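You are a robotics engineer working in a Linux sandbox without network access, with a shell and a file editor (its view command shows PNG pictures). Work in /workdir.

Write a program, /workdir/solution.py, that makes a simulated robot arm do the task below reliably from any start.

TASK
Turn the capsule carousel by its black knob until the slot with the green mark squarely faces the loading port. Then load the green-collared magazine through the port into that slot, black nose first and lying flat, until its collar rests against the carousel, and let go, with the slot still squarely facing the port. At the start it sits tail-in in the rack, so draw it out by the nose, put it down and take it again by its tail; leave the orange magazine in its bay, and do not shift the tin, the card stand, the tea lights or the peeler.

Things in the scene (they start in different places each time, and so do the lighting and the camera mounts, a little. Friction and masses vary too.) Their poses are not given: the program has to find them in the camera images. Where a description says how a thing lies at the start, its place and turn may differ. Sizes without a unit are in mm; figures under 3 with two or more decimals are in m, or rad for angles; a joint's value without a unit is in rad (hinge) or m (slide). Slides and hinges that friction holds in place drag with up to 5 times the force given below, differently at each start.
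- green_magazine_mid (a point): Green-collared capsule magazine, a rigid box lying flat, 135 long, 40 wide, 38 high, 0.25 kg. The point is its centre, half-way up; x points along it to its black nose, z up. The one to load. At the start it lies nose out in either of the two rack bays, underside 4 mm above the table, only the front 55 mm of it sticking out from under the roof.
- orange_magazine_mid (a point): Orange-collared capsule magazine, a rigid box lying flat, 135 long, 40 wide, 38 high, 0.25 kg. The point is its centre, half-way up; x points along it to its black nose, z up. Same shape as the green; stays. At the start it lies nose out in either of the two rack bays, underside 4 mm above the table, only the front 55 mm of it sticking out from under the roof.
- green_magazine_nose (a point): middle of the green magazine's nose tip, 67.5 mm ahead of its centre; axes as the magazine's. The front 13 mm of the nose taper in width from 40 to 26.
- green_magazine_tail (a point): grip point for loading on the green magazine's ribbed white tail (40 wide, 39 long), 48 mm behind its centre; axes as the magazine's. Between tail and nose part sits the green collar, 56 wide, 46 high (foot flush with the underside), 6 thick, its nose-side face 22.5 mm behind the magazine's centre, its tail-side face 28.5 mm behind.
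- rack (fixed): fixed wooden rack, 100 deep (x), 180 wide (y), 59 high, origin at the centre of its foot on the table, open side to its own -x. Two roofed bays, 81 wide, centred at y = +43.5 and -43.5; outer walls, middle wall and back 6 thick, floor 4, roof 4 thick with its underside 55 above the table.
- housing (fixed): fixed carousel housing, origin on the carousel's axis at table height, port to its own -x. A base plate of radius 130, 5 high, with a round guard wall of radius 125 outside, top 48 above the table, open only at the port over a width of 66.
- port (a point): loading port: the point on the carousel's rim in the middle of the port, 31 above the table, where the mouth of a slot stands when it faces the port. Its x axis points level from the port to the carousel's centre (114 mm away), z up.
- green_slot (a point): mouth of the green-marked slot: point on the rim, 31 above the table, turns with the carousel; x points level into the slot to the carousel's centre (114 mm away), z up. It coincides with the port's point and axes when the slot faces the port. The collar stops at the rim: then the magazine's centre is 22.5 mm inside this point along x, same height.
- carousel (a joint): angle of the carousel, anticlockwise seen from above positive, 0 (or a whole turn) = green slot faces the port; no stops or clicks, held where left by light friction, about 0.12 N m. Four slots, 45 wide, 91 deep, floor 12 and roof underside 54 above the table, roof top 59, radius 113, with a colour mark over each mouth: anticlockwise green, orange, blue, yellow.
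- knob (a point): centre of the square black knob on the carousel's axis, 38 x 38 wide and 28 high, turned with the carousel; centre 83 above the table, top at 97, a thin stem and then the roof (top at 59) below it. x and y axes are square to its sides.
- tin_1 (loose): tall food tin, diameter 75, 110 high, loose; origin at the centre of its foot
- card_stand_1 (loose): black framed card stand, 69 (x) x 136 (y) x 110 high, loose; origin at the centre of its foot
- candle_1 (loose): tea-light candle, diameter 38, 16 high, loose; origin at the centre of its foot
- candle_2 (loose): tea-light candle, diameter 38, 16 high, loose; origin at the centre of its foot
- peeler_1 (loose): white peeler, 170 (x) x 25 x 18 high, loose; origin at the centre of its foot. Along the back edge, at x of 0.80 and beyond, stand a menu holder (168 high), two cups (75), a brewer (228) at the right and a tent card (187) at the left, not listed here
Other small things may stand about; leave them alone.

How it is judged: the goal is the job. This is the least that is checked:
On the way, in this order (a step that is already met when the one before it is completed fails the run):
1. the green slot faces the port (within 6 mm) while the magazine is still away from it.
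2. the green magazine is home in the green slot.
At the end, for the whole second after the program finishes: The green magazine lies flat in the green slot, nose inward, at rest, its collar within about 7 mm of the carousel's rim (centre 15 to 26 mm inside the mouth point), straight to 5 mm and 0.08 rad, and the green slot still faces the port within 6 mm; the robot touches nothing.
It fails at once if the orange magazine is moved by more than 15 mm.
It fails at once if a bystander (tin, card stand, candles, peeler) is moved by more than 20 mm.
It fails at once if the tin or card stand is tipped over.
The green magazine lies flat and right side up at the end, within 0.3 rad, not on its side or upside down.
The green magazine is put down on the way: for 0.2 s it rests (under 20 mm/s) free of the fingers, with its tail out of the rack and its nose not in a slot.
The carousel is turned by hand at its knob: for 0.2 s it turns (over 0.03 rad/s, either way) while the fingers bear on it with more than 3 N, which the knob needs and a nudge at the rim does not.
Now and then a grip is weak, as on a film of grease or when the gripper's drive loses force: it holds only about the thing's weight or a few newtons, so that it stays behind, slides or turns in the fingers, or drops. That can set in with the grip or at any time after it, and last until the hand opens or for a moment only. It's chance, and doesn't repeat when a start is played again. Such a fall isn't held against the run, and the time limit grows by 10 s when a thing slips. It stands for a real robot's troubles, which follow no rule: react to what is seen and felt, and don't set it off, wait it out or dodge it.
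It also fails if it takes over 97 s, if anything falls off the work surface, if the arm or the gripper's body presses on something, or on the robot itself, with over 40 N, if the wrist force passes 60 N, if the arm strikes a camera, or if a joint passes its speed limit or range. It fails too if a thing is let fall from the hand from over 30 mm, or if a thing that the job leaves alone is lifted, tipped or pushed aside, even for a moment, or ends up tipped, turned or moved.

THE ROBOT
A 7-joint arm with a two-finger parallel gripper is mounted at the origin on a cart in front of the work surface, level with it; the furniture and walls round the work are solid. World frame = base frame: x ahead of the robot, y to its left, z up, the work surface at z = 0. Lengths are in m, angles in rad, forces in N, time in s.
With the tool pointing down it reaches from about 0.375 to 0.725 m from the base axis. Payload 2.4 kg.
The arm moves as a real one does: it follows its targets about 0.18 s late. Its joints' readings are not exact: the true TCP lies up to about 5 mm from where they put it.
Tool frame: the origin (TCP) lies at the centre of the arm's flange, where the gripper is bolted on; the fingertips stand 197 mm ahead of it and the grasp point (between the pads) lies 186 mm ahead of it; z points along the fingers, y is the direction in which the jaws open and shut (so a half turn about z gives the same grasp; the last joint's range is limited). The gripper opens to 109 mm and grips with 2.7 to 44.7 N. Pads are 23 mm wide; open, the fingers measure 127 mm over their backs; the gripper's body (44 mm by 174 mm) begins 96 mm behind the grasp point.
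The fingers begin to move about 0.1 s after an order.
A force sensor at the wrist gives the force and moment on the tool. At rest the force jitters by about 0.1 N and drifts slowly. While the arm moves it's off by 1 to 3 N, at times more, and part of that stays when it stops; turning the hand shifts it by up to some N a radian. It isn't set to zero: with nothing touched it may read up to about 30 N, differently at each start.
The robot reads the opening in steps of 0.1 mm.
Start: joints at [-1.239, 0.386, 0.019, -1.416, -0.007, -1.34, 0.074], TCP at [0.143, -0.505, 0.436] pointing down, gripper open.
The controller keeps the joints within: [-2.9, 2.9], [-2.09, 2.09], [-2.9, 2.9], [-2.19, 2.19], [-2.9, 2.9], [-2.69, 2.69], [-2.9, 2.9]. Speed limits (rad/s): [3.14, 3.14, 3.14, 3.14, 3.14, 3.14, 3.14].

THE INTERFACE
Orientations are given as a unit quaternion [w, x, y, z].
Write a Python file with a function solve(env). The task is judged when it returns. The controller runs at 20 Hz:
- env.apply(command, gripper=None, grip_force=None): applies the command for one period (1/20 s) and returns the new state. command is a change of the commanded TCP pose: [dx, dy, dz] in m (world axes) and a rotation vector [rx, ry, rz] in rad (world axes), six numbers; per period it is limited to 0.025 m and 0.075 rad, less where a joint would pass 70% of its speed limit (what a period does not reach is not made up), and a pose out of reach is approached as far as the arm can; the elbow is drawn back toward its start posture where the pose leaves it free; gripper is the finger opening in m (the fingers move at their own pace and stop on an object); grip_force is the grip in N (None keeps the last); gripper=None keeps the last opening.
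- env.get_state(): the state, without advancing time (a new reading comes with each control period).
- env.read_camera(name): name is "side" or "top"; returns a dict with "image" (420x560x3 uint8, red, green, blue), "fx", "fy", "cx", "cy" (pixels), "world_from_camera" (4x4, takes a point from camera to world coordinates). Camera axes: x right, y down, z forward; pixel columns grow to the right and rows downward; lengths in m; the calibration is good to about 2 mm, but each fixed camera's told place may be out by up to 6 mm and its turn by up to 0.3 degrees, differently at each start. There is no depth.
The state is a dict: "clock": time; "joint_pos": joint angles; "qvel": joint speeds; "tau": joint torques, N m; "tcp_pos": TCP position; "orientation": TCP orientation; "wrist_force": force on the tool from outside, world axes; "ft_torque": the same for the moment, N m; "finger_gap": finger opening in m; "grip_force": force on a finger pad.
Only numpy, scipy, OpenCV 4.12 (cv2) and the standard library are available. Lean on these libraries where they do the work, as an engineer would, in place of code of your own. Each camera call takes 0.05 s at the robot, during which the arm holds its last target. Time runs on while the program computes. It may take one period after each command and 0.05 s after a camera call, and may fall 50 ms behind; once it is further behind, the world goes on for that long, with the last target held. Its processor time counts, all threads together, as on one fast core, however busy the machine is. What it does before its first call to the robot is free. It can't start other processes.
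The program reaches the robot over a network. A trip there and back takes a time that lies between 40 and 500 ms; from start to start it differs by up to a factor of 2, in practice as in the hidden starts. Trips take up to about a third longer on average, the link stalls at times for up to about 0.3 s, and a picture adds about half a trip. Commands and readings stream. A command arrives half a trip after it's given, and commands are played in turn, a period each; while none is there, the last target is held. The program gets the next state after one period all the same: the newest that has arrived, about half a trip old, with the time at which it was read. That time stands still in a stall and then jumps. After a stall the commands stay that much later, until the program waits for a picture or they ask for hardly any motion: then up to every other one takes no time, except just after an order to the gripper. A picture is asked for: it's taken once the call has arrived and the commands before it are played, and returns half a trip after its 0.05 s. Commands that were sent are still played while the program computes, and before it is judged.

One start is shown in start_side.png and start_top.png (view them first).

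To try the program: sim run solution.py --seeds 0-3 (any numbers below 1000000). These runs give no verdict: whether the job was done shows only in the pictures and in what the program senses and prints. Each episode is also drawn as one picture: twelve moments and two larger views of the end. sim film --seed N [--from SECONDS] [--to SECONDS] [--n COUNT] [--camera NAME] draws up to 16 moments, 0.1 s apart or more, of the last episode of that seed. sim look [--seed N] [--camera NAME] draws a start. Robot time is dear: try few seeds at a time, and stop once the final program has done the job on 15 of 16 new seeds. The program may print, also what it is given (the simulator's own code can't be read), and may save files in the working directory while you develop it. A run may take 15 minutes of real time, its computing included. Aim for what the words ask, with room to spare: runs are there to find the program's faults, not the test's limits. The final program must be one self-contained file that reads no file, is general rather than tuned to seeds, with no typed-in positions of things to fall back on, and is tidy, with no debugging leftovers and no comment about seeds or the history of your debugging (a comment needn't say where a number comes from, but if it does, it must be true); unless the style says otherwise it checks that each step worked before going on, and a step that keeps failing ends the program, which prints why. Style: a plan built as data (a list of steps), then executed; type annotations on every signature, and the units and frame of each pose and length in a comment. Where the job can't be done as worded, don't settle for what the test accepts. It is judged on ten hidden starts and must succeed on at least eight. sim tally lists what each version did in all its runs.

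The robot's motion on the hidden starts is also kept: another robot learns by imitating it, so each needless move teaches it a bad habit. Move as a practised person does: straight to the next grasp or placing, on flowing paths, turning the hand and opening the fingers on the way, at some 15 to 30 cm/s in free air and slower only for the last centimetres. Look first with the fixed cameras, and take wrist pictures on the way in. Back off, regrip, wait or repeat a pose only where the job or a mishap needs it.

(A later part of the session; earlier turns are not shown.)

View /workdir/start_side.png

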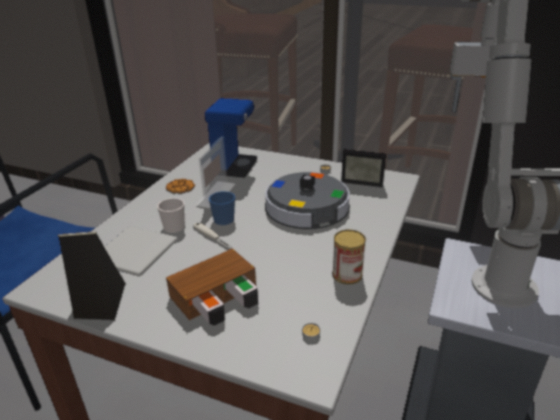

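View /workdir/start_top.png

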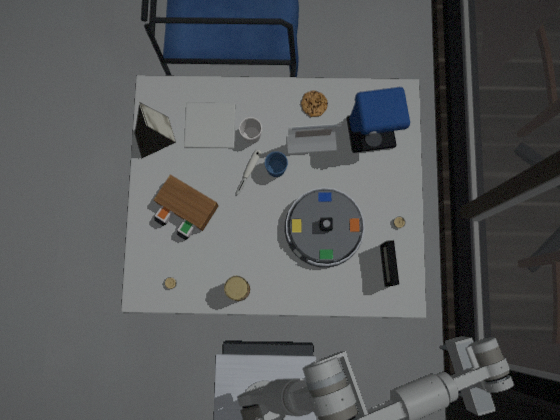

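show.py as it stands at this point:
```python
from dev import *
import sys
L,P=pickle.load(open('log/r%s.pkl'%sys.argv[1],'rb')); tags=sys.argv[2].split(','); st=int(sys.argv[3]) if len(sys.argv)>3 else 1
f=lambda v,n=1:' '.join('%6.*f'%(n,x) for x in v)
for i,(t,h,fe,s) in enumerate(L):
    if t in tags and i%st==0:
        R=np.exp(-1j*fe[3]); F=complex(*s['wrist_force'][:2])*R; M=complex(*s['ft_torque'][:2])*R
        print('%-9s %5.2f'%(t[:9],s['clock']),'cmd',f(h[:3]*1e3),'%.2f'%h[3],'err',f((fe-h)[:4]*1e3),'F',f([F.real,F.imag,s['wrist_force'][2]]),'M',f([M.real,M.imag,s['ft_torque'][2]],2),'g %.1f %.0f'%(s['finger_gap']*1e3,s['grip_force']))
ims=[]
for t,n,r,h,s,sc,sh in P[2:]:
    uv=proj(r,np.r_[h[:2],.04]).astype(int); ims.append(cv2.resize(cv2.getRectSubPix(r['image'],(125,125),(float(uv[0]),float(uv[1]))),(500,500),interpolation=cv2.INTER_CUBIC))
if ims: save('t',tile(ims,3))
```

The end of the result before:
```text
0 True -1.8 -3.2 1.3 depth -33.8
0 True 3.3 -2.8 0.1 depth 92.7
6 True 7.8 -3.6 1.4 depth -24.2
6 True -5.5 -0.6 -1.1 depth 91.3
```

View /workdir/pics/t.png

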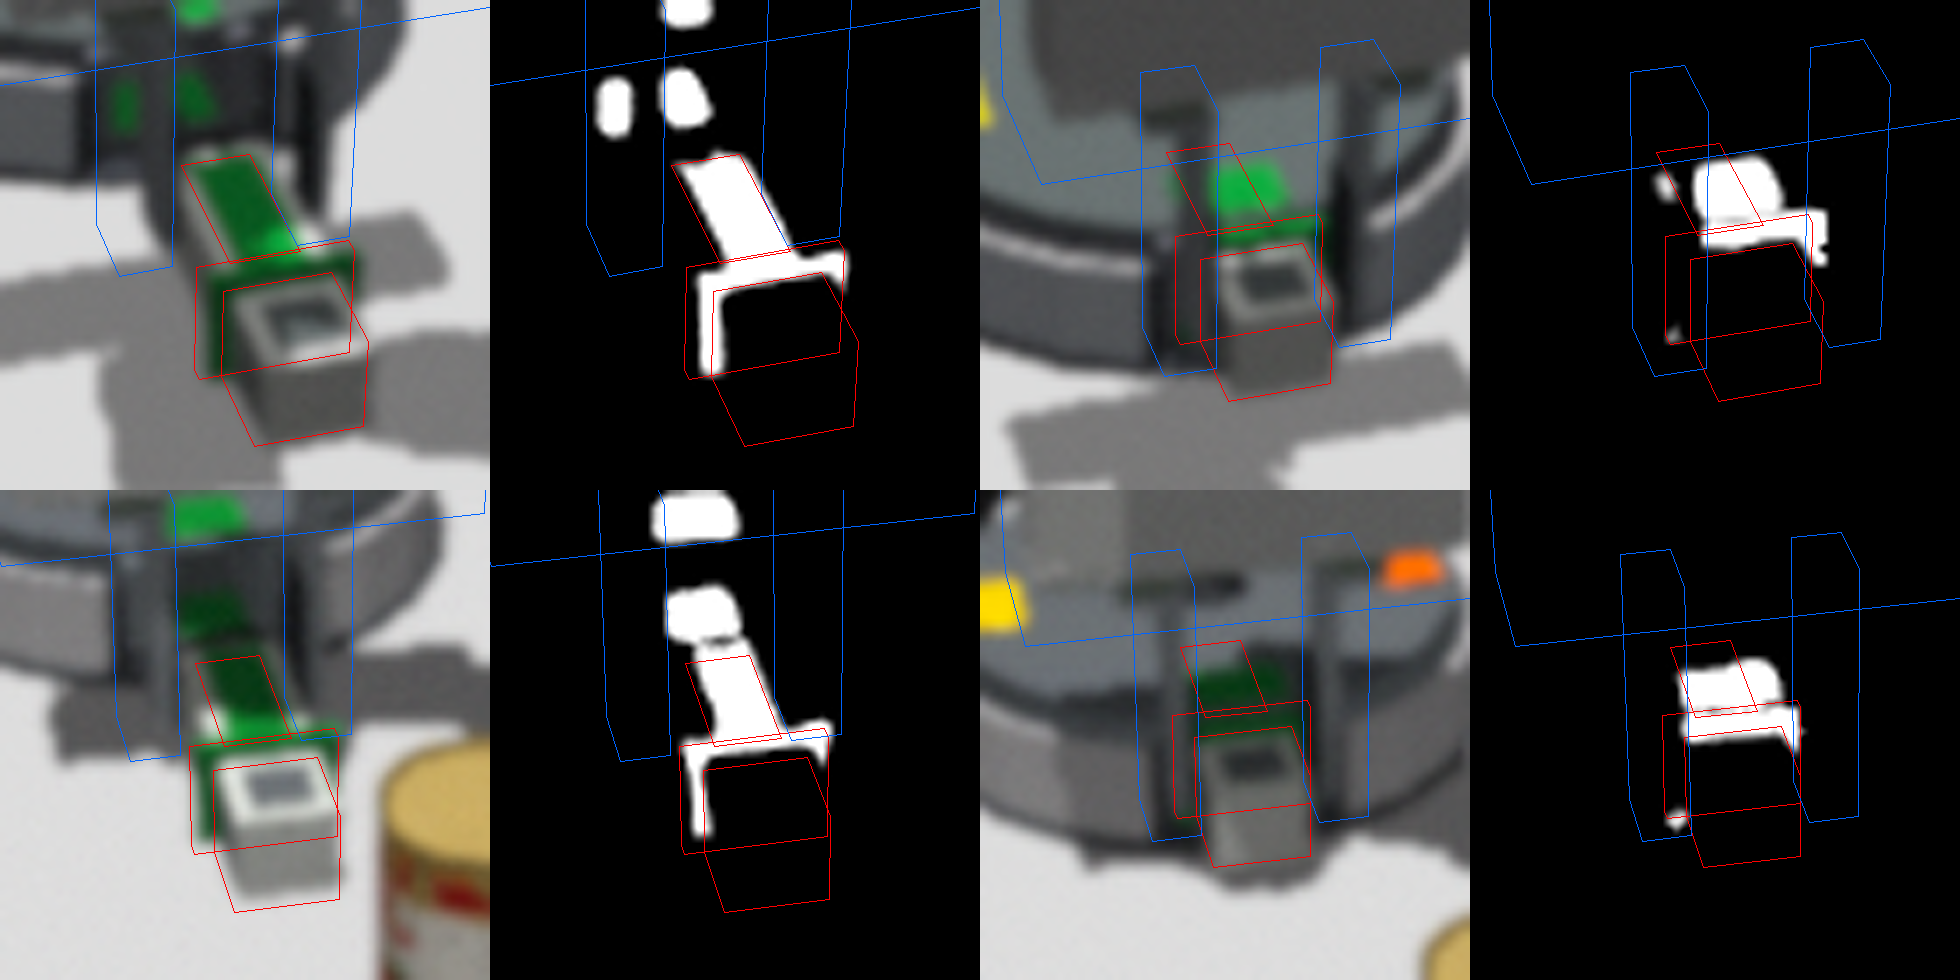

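```bash
cd /workdir; python3 show.py 6 carry_to_port,release_magazine,take_tail,push_home | tail -n 135 | cut -c1-140
```

```text
carry_to_ 12.66 cmd  555.0   -1.6   36.0 1.81 err  -12.7   26.3   -0.2 -245.2 F   -5.6   -1.0  -22.5 M  -0.24   0.35   0.05 g 39.8 44
carry_to_ 12.71 cmd  555.9   -5.1   36.0 1.85 err  -11.8   22.6   -0.2 -239.5 F   -7.6   -0.5  -22.4 M  -0.25   0.51   0.04 g 39.8 44
carry_to_ 12.76 cmd  556.7   -8.2   36.0 1.88 err  -11.0   18.6   -0.2 -233.4 F   -5.6   -0.4  -22.4 M  -0.23   0.38   0.03 g 39.8 44
carry_to_ 12.81 cmd  557.4  -11.0   35.8 1.91 err  -10.4   16.1    0.0 -224.9 F   -5.1   -0.8  -22.8 M  -0.24   0.35   0.05 g 39.8 44
carry_to_ 12.86 cmd  558.0  -13.5   35.3 1.94 err   -9.8   14.4    0.5 -208.4 F   -6.0   -0.7  -23.2 M  -0.23   0.39   0.06 g 39.8 44
carry_to_ 12.91 cmd  558.5  -15.7   34.6 1.97 err   -9.2   12.5    1.1 -191.4 F   -6.4   -1.2  -23.4 M  -0.24   0.40   0.05 g 39.8 44
carry_to_ 12.96 cmd  559.0  -17.7   33.9 1.99 err   -8.7   10.6    1.9 -177.3 F   -6.7   -1.5  -22.0 M  -0.23   0.40   0.06 g 39.8 44
carry_to_ 13.01 cmd  559.4  -19.5   33.1 2.01 err   -8.2    9.0    2.5 -163.1 F   -7.4   -1.4  -22.7 M  -0.24   0.40   0.06 g 39.8 44
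carry_to_ 13.06 cmd  559.8  -21.2   32.4 2.03 err   -7.8    7.6    3.0 -149.8 F   -6.5   -1.5  -22.5 M  -0.24   0.40   0.07 g 39.8 44
carry_to_ 13.11 cmd  560.1  -22.6   31.8 2.05 err   -7.4    6.4    3.2 -137.5 F   -6.2   -1.6  -23.0 M  -0.23   0.41   0.06 g 39.8 44
carry_to_ 13.16 cmd  560.4  -24.0   31.3 2.07 err   -6.9    5.4    3.2 -126.2 F   -7.0   -1.7  -22.5 M  -0.24   0.41   0.06 g 39.8 44
carry_to_ 13.20 cmd  560.7  -25.2   30.8 2.08 err   -6.3    4.5    3.0 -115.8 F   -7.0   -1.7  -22.3 M  -0.28   0.44   0.06 g 39.8 44
carry_to_ 13.26 cmd  561.0  -26.3   30.5 2.10 err   -5.9    4.1    2.8 -110.9 F   -6.9   -1.3  -23.0 M  -0.21   0.44   0.06 g 39.8 44
carry_to_ 13.31 cmd  561.2  -27.3   30.3 2.11 err   -5.9    3.1    2.3  -99.2 F   -7.4   -1.4  -23.1 M  -0.21   0.42   0.07 g 39.8 44
carry_to_ 13.36 cmd  561.4  -28.3   30.1 2.12 err   -5.7    2.9    1.9  -88.5 F   -7.3   -1.8  -23.1 M  -0.24   0.41   0.06 g 39.8 44
carry_to_ 13.41 cmd  561.6  -29.1   30.1 2.13 err   -5.4    2.6    1.4  -81.2 F   -7.2   -1.7  -23.1 M  -0.24   0.41   0.06 g 39.8 44
carry_to_ 13.46 cmd  561.7  -29.8   29.7 2.14 err   -5.2    1.9    1.3  -71.9 F   -7.0   -1.5  -22.4 M  -0.24   0.43   0.06 g 39.8 44
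carry_to_ 13.51 cmd  561.8  -30.1   28.7 2.15 err   -5.0    0.9    2.0  -61.0 F   -7.0   -1.5  -23.0 M  -0.23   0.43   0.06 g 39.8 44
carry_to_ 13.56 cmd  561.8  -30.2   27.2 2.15 err   -4.8   -0.1    3.2  -48.2 F   -7.4   -1.3  -23.0 M  -0.24   0.43   0.07 g 39.8 44
carry_to_ 13.61 cmd  561.8  -30.2   26.3 2.15 err   -4.5   -1.1    3.9  -35.8 F   -7.4   -1.4  -23.0 M  -0.21   0.42   0.07 g 39.8 44
carry_to_ 13.66 cmd  561.8  -30.2   26.0 2.15 err   -4.2   -2.0    3.9  -25.8 F   -8.3   -1.1  -22.8 M  -0.21   0.48   0.08 g 39.8 44
release_m 13.70 cmd  561.8  -30.2   26.0 2.15 err   -3.6   -2.9    3.6  -18.2 F   -8.1   -1.3  -22.9 M  -0.22   0.47   0.07 g 39.8 44
release_m 13.76 cmd  561.8  -30.2   26.0 2.15 err   -3.1   -3.2    3.2  -13.6 F   -8.2   -1.4  -21.2 M  -0.22   0.33   0.08 g 39.8 44
release_m 13.81 cmd  561.8  -30.2   26.0 2.15 err   -2.5   -3.0    2.5   -8.4 F   -8.3   -0.9  -19.9 M  -0.23   0.30   0.08 g 39.8 44
release_m 13.86 cmd  561.8  -30.2   26.0 2.15 err   -2.3   -2.8    2.2   -5.7 F   -8.4   -0.9  -19.4 M  -0.23   0.27   0.09 g 39.8 44
take_tail 14.11 cmd  561.8  -30.2   26.0 2.15 err   -1.4   -0.3    1.5    0.5 F   -7.6   -1.4  -19.3 M  -0.23   0.30   0.07 g 61.1 0
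take_tail 14.16 cmd  561.8  -30.2   26.2 2.15 err   -1.3    0.2    1.2    1.5 F   -7.5   -1.5  -19.5 M  -0.22   0.31   0.07 g 61.6 0
take_tail 14.21 cmd  561.8  -30.2   27.2 2.15 err   -1.2    0.8    0.2    2.6 F   -7.8   -1.5  -19.3 M  -0.23   0.31   0.07 g 61.9 0
take_tail 14.26 cmd  561.8  -30.2   29.4 2.15 err   -1.1    1.4   -2.1    3.7 F   -7.8   -1.2  -19.8 M  -0.23   0.31   0.07 g 62.0 0
take_tail 14.31 cmd  561.8  -30.2   33.1 2.15 err   -1.1    2.0   -5.8    4.7 F   -7.5   -1.4  -19.4 M  -0.23   0.30   0.07 g 62.0 0
take_tail 14.35 cmd  561.8  -30.2   38.4 2.15 err   -0.9    2.6  -10.9    5.5 F   -7.9   -1.4  -19.6 M  -0.23   0.32   0.06 g 62.0 0
take_tail 14.41 cmd  561.8  -30.1   44.8 2.15 err   -0.6    3.1  -17.0    6.1 F   -7.6   -1.6  -20.0 M  -0.24   0.29   0.06 g 62.0 0
take_tail 14.46 cmd  561.5  -29.8   51.2 2.15 err   -0.3    3.2  -22.9    6.4 F   -8.2   -1.6  -20.6 M  -0.26   0.34   0.07 g 62.0 0
take_tail 14.51 cmd  560.6  -28.6   56.6 2.15 err    0.7    1.4  -26.7    5.1 F   -7.6   -1.6  -19.2 M  -0.22   0.32   0.08 g 62.0 0
take_tail 14.56 cmd  558.9  -26.3   61.0 2.15 err    2.0   -1.9  -27.5    2.7 F   -8.1   -1.4  -20.0 M  -0.23   0.32   0.06 g 62.0 0
take_tail 14.61 cmd  556.3  -22.8   64.6 2.15 err    4.3   -6.3  -26.2   -0.3 F   -8.3   -1.3  -19.3 M  -0.23   0.33   0.07 g 62.0 0
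take_tail 14.66 cmd  552.7  -18.0   67.5 2.15 err    7.8  -12.0  -23.4   -4.0 F   -7.7   -1.1  -19.8 M  -0.28   0.34   0.07 g 62.0 0
take_tail 14.71 cmd  548.1  -11.7   69.5 2.15 err   12.3  -19.0  -19.7   -9.0 F   -7.9   -1.3  -19.3 M  -0.23   0.32   0.06 g 62.0 0
take_tail 14.76 cmd  542.5   -4.1   70.6 2.16 err   16.6  -27.6  -15.5  -15.1 F   -7.8    0.6  -18.5 M  -0.06   0.32   0.07 g 62.0 0
take_tail 14.81 cmd  536.3    4.1   70.7 2.16 err   20.0  -34.9  -10.7  -21.1 F   -7.8   -2.0  -18.3 M  -0.21   0.34   0.07 g 62.0 0
take_tail 14.86 cmd  530.6   11.9   69.8 2.16 err   25.1  -37.8   -5.6  -20.6 F   -8.2   -0.8  -20.1 M  -0.25   0.34   0.07 g 62.0 0
take_tail 14.91 cmd  525.7   18.5   67.9 2.17 err   27.5  -38.3   -0.5  -17.4 F   -8.2   -0.1  -20.2 M  -0.21   0.33   0.07 g 62.0 0
take_tail 14.96 cmd  521.9   23.6   65.2 2.17 err   26.3  -36.7    4.2  -15.9 F   -7.9   -0.7  -18.6 M  -0.22   0.33   0.07 g 62.0 0
take_tail 15.01 cmd  519.1   27.3   61.7 2.17 err   23.7  -32.9    8.8  -13.8 F   -8.4   -0.3  -19.8 M  -0.22   0.32   0.06 g 62.0 0
take_tail 15.06 cmd  517.3   29.8   57.4 2.17 err   20.0  -27.3   13.3  -10.3 F   -6.1   -1.0  -18.4 M  -0.18   0.21   0.07 g 62.0 0
take_tail 15.11 cmd  516.2   31.3   52.2 2.17 err   15.4  -19.8   17.8   -4.8 F   -6.7   -1.5  -18.6 M  -0.21   0.30   0.06 g 62.0 0
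take_tail 15.16 cmd  515.8   31.8   46.5 2.17 err   11.4  -12.3   22.0    1.6 F   -6.4   -1.4  -19.6 M  -0.24   0.27   0.10 g 62.0 0
take_tail 15.21 cmd  515.7   31.9   41.2 2.17 err    8.0   -6.1   24.8    7.5 F   -7.8   -1.1  -19.9 M  -0.23   0.30   0.07 g 62.0 0
take_tail 15.26 cmd  515.7   31.9   36.6 2.17 err    5.2   -3.5   26.2    6.8 F   -7.5   -1.0  -19.4 M  -0.21   0.29   0.07 g 62.0 0
take_tail 15.31 cmd  515.7   31.9   32.6 2.17 err    3.0   -1.8   27.2    6.0 F   -7.3   -0.8  -19.8 M  -0.22   0.31   0.07 g 62.0 0
take_tail 15.36 cmd  515.7   31.9   29.0 2.17 err    1.8   -0.7   26.4    5.2 F   -8.4   -1.3  -20.1 M  -0.22   0.31   0.07 g 62.0 0
take_tail 15.41 cmd  515.7   31.9   26.6 2.17 err    0.8   -0.2   23.9    4.2 F   -8.3   -1.1  -18.8 M  -0.21   0.31   0.07 g 62.0 0
take_tail 15.46 cmd  515.7   31.9   25.4 2.17 err    0.2   -0.1   20.1    3.2 F   -7.5   -2.0  -19.2 M  -0.22   0.31   0.07 g 62.0 0
take_tail 15.51 cmd  515.7   31.9   25.0 2.17 err   -0.3   -0.2   15.7    2.3 F   -8.1   -1.2  -19.8 M  -0.22   0.32   0.06 g 62.0 0
take_tail 15.56 cmd  515.7   31.9   25.0 2.17 err   -0.6   -0.3   11.5    1.1 F   -8.6   -0.9  -19.8 M  -0.22   0.33   0.07 g 62.0 0
take_tail 15.61 cmd  515.7   31.9   25.0 2.17 err   -0.8   -0.4    8.0    0.5 F   -8.3   -1.6  -19.8 M  -0.22   0.32   0.07 g 62.0 0
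take_tail 15.66 cmd  515.7   31.9   25.0 2.17 err   -0.9   -0.5    5.5    0.3 F   -8.5   -2.0  -20.3 M  -0.23   0.33   0.07 g 62.0 0
take_tail 15.71 cmd  515.7   31.9   25.0 2.17 err   -1.0   -0.5    3.8    0.2 F   -8.0   -2.0  -19.3 M  -0.24   0.32   0.07 g 61.8 0
take_tail 15.76 cmd  515.7   31.9   25.0 2.17 err   -1.0   -0.5    2.8    0.1 F   -8.2   -2.1  -19.6 M  -0.24   0.31   0.07 g 58.0 0
take_tail 15.81 cmd  515.7   31.9   25.0 2.17 err   -1.0   -0.5    2.1    0.2 F   -8.0   -1.4  -19.6 M  -0.23   0.32   0.07 g 51.9 0
take_tail 15.86 cmd  515.7   31.9   25.0 2.17 err   -1.2   -0.5    1.7    0.3 F   -7.2   -1.8  -19.5 M  -0.29   0.22   0.06 g 44.9 0
take_tail 15.91 cmd  515.7   31.9   25.0 2.17 err   -0.9   -0.3    1.4   -0.4 F   -7.9   -2.3  -18.4 M  -0.42   0.38   0.08 g 39.9 44
take_tail 15.96 cmd  515.7   31.9   25.0 2.17 err   -0.2    0.1    1.3    1.4 F   -8.0   -2.5  -18.1 M  -0.50   0.36   0.09 g 39.9 44
push_home 16.01 cmd  515.7   31.9   25.0 2.17 err   -0.3    0.0    1.2    1.7 F   -7.9   -2.7  -18.1 M  -0.53   0.36   0.10 g 39.9 44
push_home 16.05 cmd  515.7   31.9   25.2 2.17 err   -0.3    0.0    1.0    1.7 F   -8.0   -2.3  -18.1 M  -0.54   0.35   0.10 g 39.9 44
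push_home 16.11 cmd  515.7   31.9   26.2 2.17 err   -0.4   -0.0    0.1    1.5 F   -8.0   -2.5  -18.3 M  -0.56   0.35   0.10 g 39.9 44
push_home 16.16 cmd  515.7   31.9   28.4 2.17 err   -0.5   -0.0   -2.1    1.4 F   -7.9   -2.7  -18.7 M  -0.55   0.37   0.10 g 39.9 44
push_home 16.20 cmd  516.0   31.6   31.5 2.17 err   -0.8    0.2   -5.3    1.3 F   -8.3   -2.3  -20.1 M  -0.49   0.38   0.10 g 39.9 44
push_home 16.26 cmd  517.0   30.4   34.7 2.17 err   -2.1    1.3   -8.4    1.1 F   -8.0   -1.7  -21.3 M  -0.32   0.35   0.09 g 39.9 44
push_home 16.31 cmd  518.7   28.4   37.2 2.17 err   -4.8    3.1  -10.8    0.8 F   -8.3   -1.2  -21.9 M  -0.28   0.31   0.09 g 39.9 44
push_home 16.36 cmd  520.7   26.0   38.7 2.17 err   -7.6    5.4  -11.9    0.7 F   -8.0   -1.6  -23.7 M  -0.27   0.14   0.08 g 39.9 44
push_home 16.40 cmd  522.6   23.7   39.2 2.17 err  -10.1    7.5  -11.5    0.8 F   -7.3    0.2  -22.8 M  -0.16   0.11   0.09 g 39.9 44
push_home 16.40 cmd  524.3   21.8   39.2 2.17 err  -12.5    8.8   -9.8    2.2 F   -7.3    0.2  -22.8 M  -0.16   0.11   0.09 g 39.9 44
push_home 16.51 cmd  525.7   20.2   39.2 2.17 err  -13.9   10.5   -9.8    3.2 F   -7.4   -2.1  -22.4 M  -0.28   0.17   0.07 g 39.9 44
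push_home 16.56 cmd  526.8   18.8   39.2 2.17 err  -10.8    9.8   -4.4    6.5 F   -7.9   -1.1  -22.8 M  -0.27   0.20   0.09 g 39.9 44
push_home 16.61 cmd  527.8   17.7   39.2 2.17 err   -9.4    9.2   -2.5    8.1 F   -8.0   -1.7  -23.1 M  -0.27   0.20   0.07 g 39.9 44
push_home 16.66 cmd  528.7   16.6   39.2 2.17 err   -8.4    8.4   -1.2    8.0 F   -7.7   -1.4  -22.8 M  -0.25   0.20   0.07 g 39.9 44
push_home 16.71 cmd  529.6   15.6   39.2 2.16 err   -7.9    7.6    0.1    7.9 F   -7.1   -1.2  -22.9 M  -0.19   0.15   0.06 g 39.9 44
push_home 16.76 cmd  530.6   14.5   39.2 2.16 err   -7.7    6.8    1.2    7.1 F   -7.4   -1.4  -22.6 M  -0.23   0.20   0.06 g 39.9 44
push_home 16.81 cmd  531.5   13.5   39.2 2.16 err   -7.0    6.1    2.1    4.2 F   -7.7   -1.7  -22.6 M  -0.24   0.20   0.07 g 39.9 44
push_home 16.86 cmd  532.4   12.5   39.2 2.16 err   -6.4    5.5    2.5    5.2 F   -8.3   -1.6  -22.6 M  -0.23   0.18   0.08 g 39.9 44
push_home 16.91 cmd  533.3   11.5   39.2 2.16 err   -6.3    5.0    2.6    7.8 F   -8.4   -1.7  -22.9 M  -0.22   0.19   0.06 g 39.9 44
push_home 16.96 cmd  534.1   10.5   39.2 2.16 err   -6.2    4.5    2.4    8.1 F   -8.1   -0.9  -23.1 M  -0.21   0.20   0.07 g 39.9 44
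push_home 17.01 cmd  535.0    9.5   39.2 2.15 err   -6.2    4.1    2.2    7.7 F   -8.6   -1.1  -22.7 M  -0.19   0.23   0.07 g 39.9 44
push_home 17.05 cmd  535.9    8.5   39.2 2.15 err   -6.3    4.0    2.0    7.4 F   -8.2   -1.4  -22.6 M  -0.22   0.18   0.07 g 39.9 44
push_home 17.11 cmd  536.8    7.4   39.2 2.15 err   -6.4    4.5    1.8    7.2 F   -7.5   -1.5  -22.1 M  -0.22   0.17   0.08 g 39.9 44
push_home 17.16 cmd  537.7    6.4   39.2 2.15 err   -6.3    4.9    1.6    8.1 F   -7.3   -1.4  -22.5 M  -0.22   0.18   0.06 g 39.9 44
push_home 17.21 cmd  538.6    5.4   39.2 2.15 err   -6.3    5.2    1.5    8.9 F   -7.9   -1.5  -23.3 M  -0.23   0.17   0.07 g 39.9 44
push_home 17.26 cmd  539.5    4.3   39.2 2.15 err   -6.3    5.5    1.4    9.5 F   -7.8   -1.2  -22.9 M  -0.23   0.18   0.08 g 39.9 44
push_home 17.31 cmd  540.7    2.9   39.2 2.14 err   -6.6    6.0    1.3   10.2 F   -7.5   -0.9  -23.1 M  -0.22   0.18   0.07 g 39.9 44
push_home 17.36 cmd  542.4    0.8   39.2 2.14 err   -7.4    7.2    1.3   11.4 F   -7.9   -0.9  -23.1 M  -0.23   0.18   0.07 g 39.9 44
push_home 17.41 cmd  544.8   -2.4   39.2 2.14 err   -8.9    9.4    1.3   12.8 F   -7.9   -1.3  -23.4 M  -0.22   0.19   0.08 g 39.9 44
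push_home 17.46 cmd  547.8   -6.7   39.2 2.14 err  -11.0   12.7    1.2   13.1 F   -7.7   -1.1  -23.3 M  -0.20   0.18   0.07 g 39.9 44
push_home 17.51 cmd  550.9  -11.6   39.2 2.14 err  -13.2   16.6    1.2   11.0 F   -7.8   -1.0  -23.6 M  -0.20   0.18   0.06 g 39.9 44
push_home 17.56 cmd  553.9  -16.8   39.2 2.14 err  -15.0   20.7    1.2    6.3 F   -7.1   -1.0  -23.9 M  -0.20   0.16   0.07 g 39.9 44
push_home 17.61 cmd  556.8  -22.0   39.2 2.14 err  -16.3   24.8    1.2    0.9 F   -6.0   -2.0  -23.1 M  -0.23   0.08   0.06 g 39.9 44
push_home 17.66 cmd  559.8  -27.1   39.2 2.15 err  -17.3   28.8    1.2   -1.4 F   -6.4   -1.8  -22.8 M  -0.26   0.16   0.05 g 39.9 44
push_home 17.71 cmd  563.1  -32.1   39.2 2.15 err  -17.9   30.7    1.2    0.7 F   -6.9   -0.4  -23.0 M  -0.23   0.17   0.06 g 39.9 44
push_home 17.76 cmd  566.3  -37.1   39.2 2.15 err  -18.5   30.9    1.2   -2.3 F   -7.3   -0.9  -23.3 M  -0.21   0.18   0.07 g 39.9 44
push_home 17.81 cmd  569.5  -42.0   39.2 2.15 err  -19.0   30.6    1.2   -2.9 F   -7.8   -1.2  -22.8 M  -0.23   0.16   0.08 g 39.9 44
push_home 17.86 cmd  572.3  -46.4   39.2 2.15 err  -19.0   29.7    1.2   -2.7 F   -7.3   -2.0  -23.4 M  -0.22   0.17   0.06 g 39.9 44
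push_home 17.91 cmd  574.6  -49.8   39.2 2.15 err  -18.2   27.5    1.2   -1.6 F   -7.2   -1.9  -23.2 M  -0.22   0.18   0.06 g 39.9 44
push_home 17.96 cmd  576.2  -52.3   39.2 2.15 err  -16.8   24.5    1.2   -0.9 F   -6.4   -1.5  -22.0 M  -0.22   0.19   0.07 g 39.9 44
push_home 18.01 cmd  577.5  -54.2   39.2 2.15 err  -14.9   20.9    1.2   -0.6 F   -7.2   -1.3  -23.2 M  -0.24   0.21   0.06 g 39.9 44
push_home 18.06 cmd  578.4  -55.7   39.2 2.15 err  -12.9   16.9    1.2   -0.9 F   -7.6   -1.3  -23.0 M  -0.25   0.18   0.07 g 39.9 44
push_home 18.11 cmd  579.1  -56.8   39.2 2.15 err  -10.8   12.9    1.2   -2.4 F   -7.2   -1.5  -23.3 M  -0.30   0.14   0.09 g 39.9 44
push_home 18.16 cmd  579.8  -57.9   39.2 2.15 err   -8.3    9.1    1.2   -4.4 F   -8.9   -1.1  -23.1 M  -0.24   0.32   0.07 g 39.9 44
push_home 18.21 cmd  580.5  -58.9   39.2 2.15 err   -6.5    6.3    1.3   -4.1 F   -7.6   -0.9  -23.4 M  -0.28   0.16   0.09 g 39.9 44
push_home 18.26 cmd  581.2  -60.0   39.2 2.15 err   -6.1    5.6    1.2   -2.8 F   -8.1   -1.2  -23.0 M  -0.24   0.21   0.07 g 39.9 44
push_home 18.31 cmd  581.9  -61.0   39.2 2.15 err   -5.8    5.1    1.2   -2.0 F   -8.3   -1.4  -22.6 M  -0.25   0.21   0.08 g 39.9 44
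push_home 18.36 cmd  582.6  -62.1   39.2 2.15 err   -5.9    5.2    1.2   -1.0 F   -7.7   -1.1  -22.5 M  -0.20   0.16   0.07 g 39.9 44
push_home 18.41 cmd  583.2  -63.1   39.2 2.15 err   -6.1    5.6    1.1   -0.9 F   -7.8   -1.3  -22.6 M  -0.24   0.19   0.07 g 39.9 44
push_home 18.46 cmd  583.9  -64.2   39.2 2.15 err   -5.7    6.1    1.1   -2.2 F   -7.8   -1.3  -22.8 M  -0.24   0.18   0.07 g 39.9 44
push_home 18.51 cmd  584.6  -65.2   39.2 2.15 err   -5.5    6.4    1.1   -0.8 F   -7.5   -1.4  -22.8 M  -0.23   0.18   0.06 g 39.9 44
push_home 18.56 cmd  585.3  -66.3   39.2 2.15 err   -5.3    6.6    1.1    1.0 F   -7.4   -0.9  -22.3 M  -0.23   0.18   0.07 g 39.9 44
push_home 18.61 cmd  586.0  -67.3   39.2 2.15 err   -5.2    6.8    1.2    2.4 F   -7.4   -1.3  -23.0 M  -0.23   0.18   0.08 g 39.9 44
push_home 18.66 cmd  586.6  -68.4   39.2 2.15 err   -5.1    6.9    1.2    3.1 F   -7.7   -1.6  -23.4 M  -0.23   0.18   0.06 g 39.9 44
push_home 18.71 cmd  587.3  -69.4   39.2 2.15 err   -5.1    6.9    1.2    3.1 F   -7.5   -1.6  -22.8 M  -0.22   0.17   0.07 g 39.9 44
push_home 18.76 cmd  588.0  -70.5   39.2 2.15 err   -5.0    6.9    1.2    3.0 F   -7.6   -1.3  -22.7 M  -0.24   0.18   0.06 g 39.9 44
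push_home 18.81 cmd  588.7  -71.5   39.2 2.15 err   -5.0    6.8    1.2    2.7 F   -7.3   -2.0  -22.7 M  -0.24   0.17   0.07 g 39.9 44
push_home 18.86 cmd  589.4  -72.6   39.2 2.15 err   -5.0    6.7    1.2    2.5 F   -7.3   -1.8  -23.0 M  -0.24   0.18   0.06 g 39.9 44
push_home 18.91 cmd  590.0  -73.5   39.2 2.15 err   -4.9    6.4    1.2    2.1 F   -5.9   -1.0  -22.4 M  -0.16  -0.27   0.15 g 39.9 44
push_home 18.96 cmd  590.4  -74.2   39.2 2.15 err   -5.4    7.0    1.0    3.5 F   -6.5   -0.8  -23.0 M  -0.09  -0.03   0.10 g 39.9 44
push_home 19.01 cmd  590.6  -74.5   39.2 2.15 err   -4.9    7.8    0.8    5.7 F   -2.7   -1.6  -22.1 M  -0.34  -0.81   0.21 g 39.9 44
push_home 19.06 cmd  590.7  -74.6   39.2 2.15 err   -4.4    8.2    0.8    6.8 F   -0.5   -1.3  -21.0 M  -0.30  -1.23   0.26 g 39.9 44
push_home 19.11 cmd  590.6  -74.5   39.2 2.15 err   -4.3    7.9    0.6    7.4 F    0.7   -1.3  -20.8 M  -0.29  -1.48   0.29 g 39.9 44
push_home 19.16 cmd  590.2  -73.6   39.2 2.15 err   -3.8    7.1    0.4    8.2 F    1.6   -1.2  -21.3 M  -0.26  -1.60   0.28 g 39.9 44
push_home 19.21 cmd  589.2  -71.7   39.2 2.15 err   -2.8    5.2    0.2    8.7 F    1.9   -1.0  -21.3 M  -0.19  -1.66   0.27 g 39.9 44
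push_home 19.26 cmd  587.9  -69.3   39.2 2.15 err   -1.4    2.8   -0.0    9.0 F    2.0   -0.6  -20.9 M  -0.11  -1.61   0.24 g 39.9 44
push_home 19.31 cmd  586.9  -67.4   39.2 2.15 err   -0.4    0.9   -0.1    9.2 F    1.5   -0.6  -21.3 M  -0.08  -1.54   0.24 g 39.9 44
push_home 19.36 cmd  586.4  -66.6   39.2 2.15 err    0.0    0.1   -0.1    9.2 F    1.3   -0.5  -22.1 M  -0.12  -1.47   0.26 g 39.9 44
release_m 19.41 cmd  586.3  -66.5   39.2 2.15 err    0.1   -0.0   -0.1    9.0 F    0.3   -0.0  -21.7 M   0.00  -1.30   0.24 g 39.9 44
release_m 19.46 cmd  586.3  -66.5   39.2 2.15 err    0.1    0.0   -0.1    8.6 F   -1.4   -0.5  -20.8 M  -0.11  -0.89   0.19 g 39.9 44
release_m 19.51 cmd  586.3  -66.5   39.2 2.15 err    0.3    0.2   -0.5    7.1 F   -3.4   -1.0  -20.9 M  -0.17  -0.55   0.16 g 39.9 44
release_m 19.56 cmd  586.3  -66.5   39.2 2.15 err    0.4    0.3   -0.7    6.2 F   -4.4   -1.5  -21.4 M  -0.25  -0.40   0.17 g 39.9 44
```

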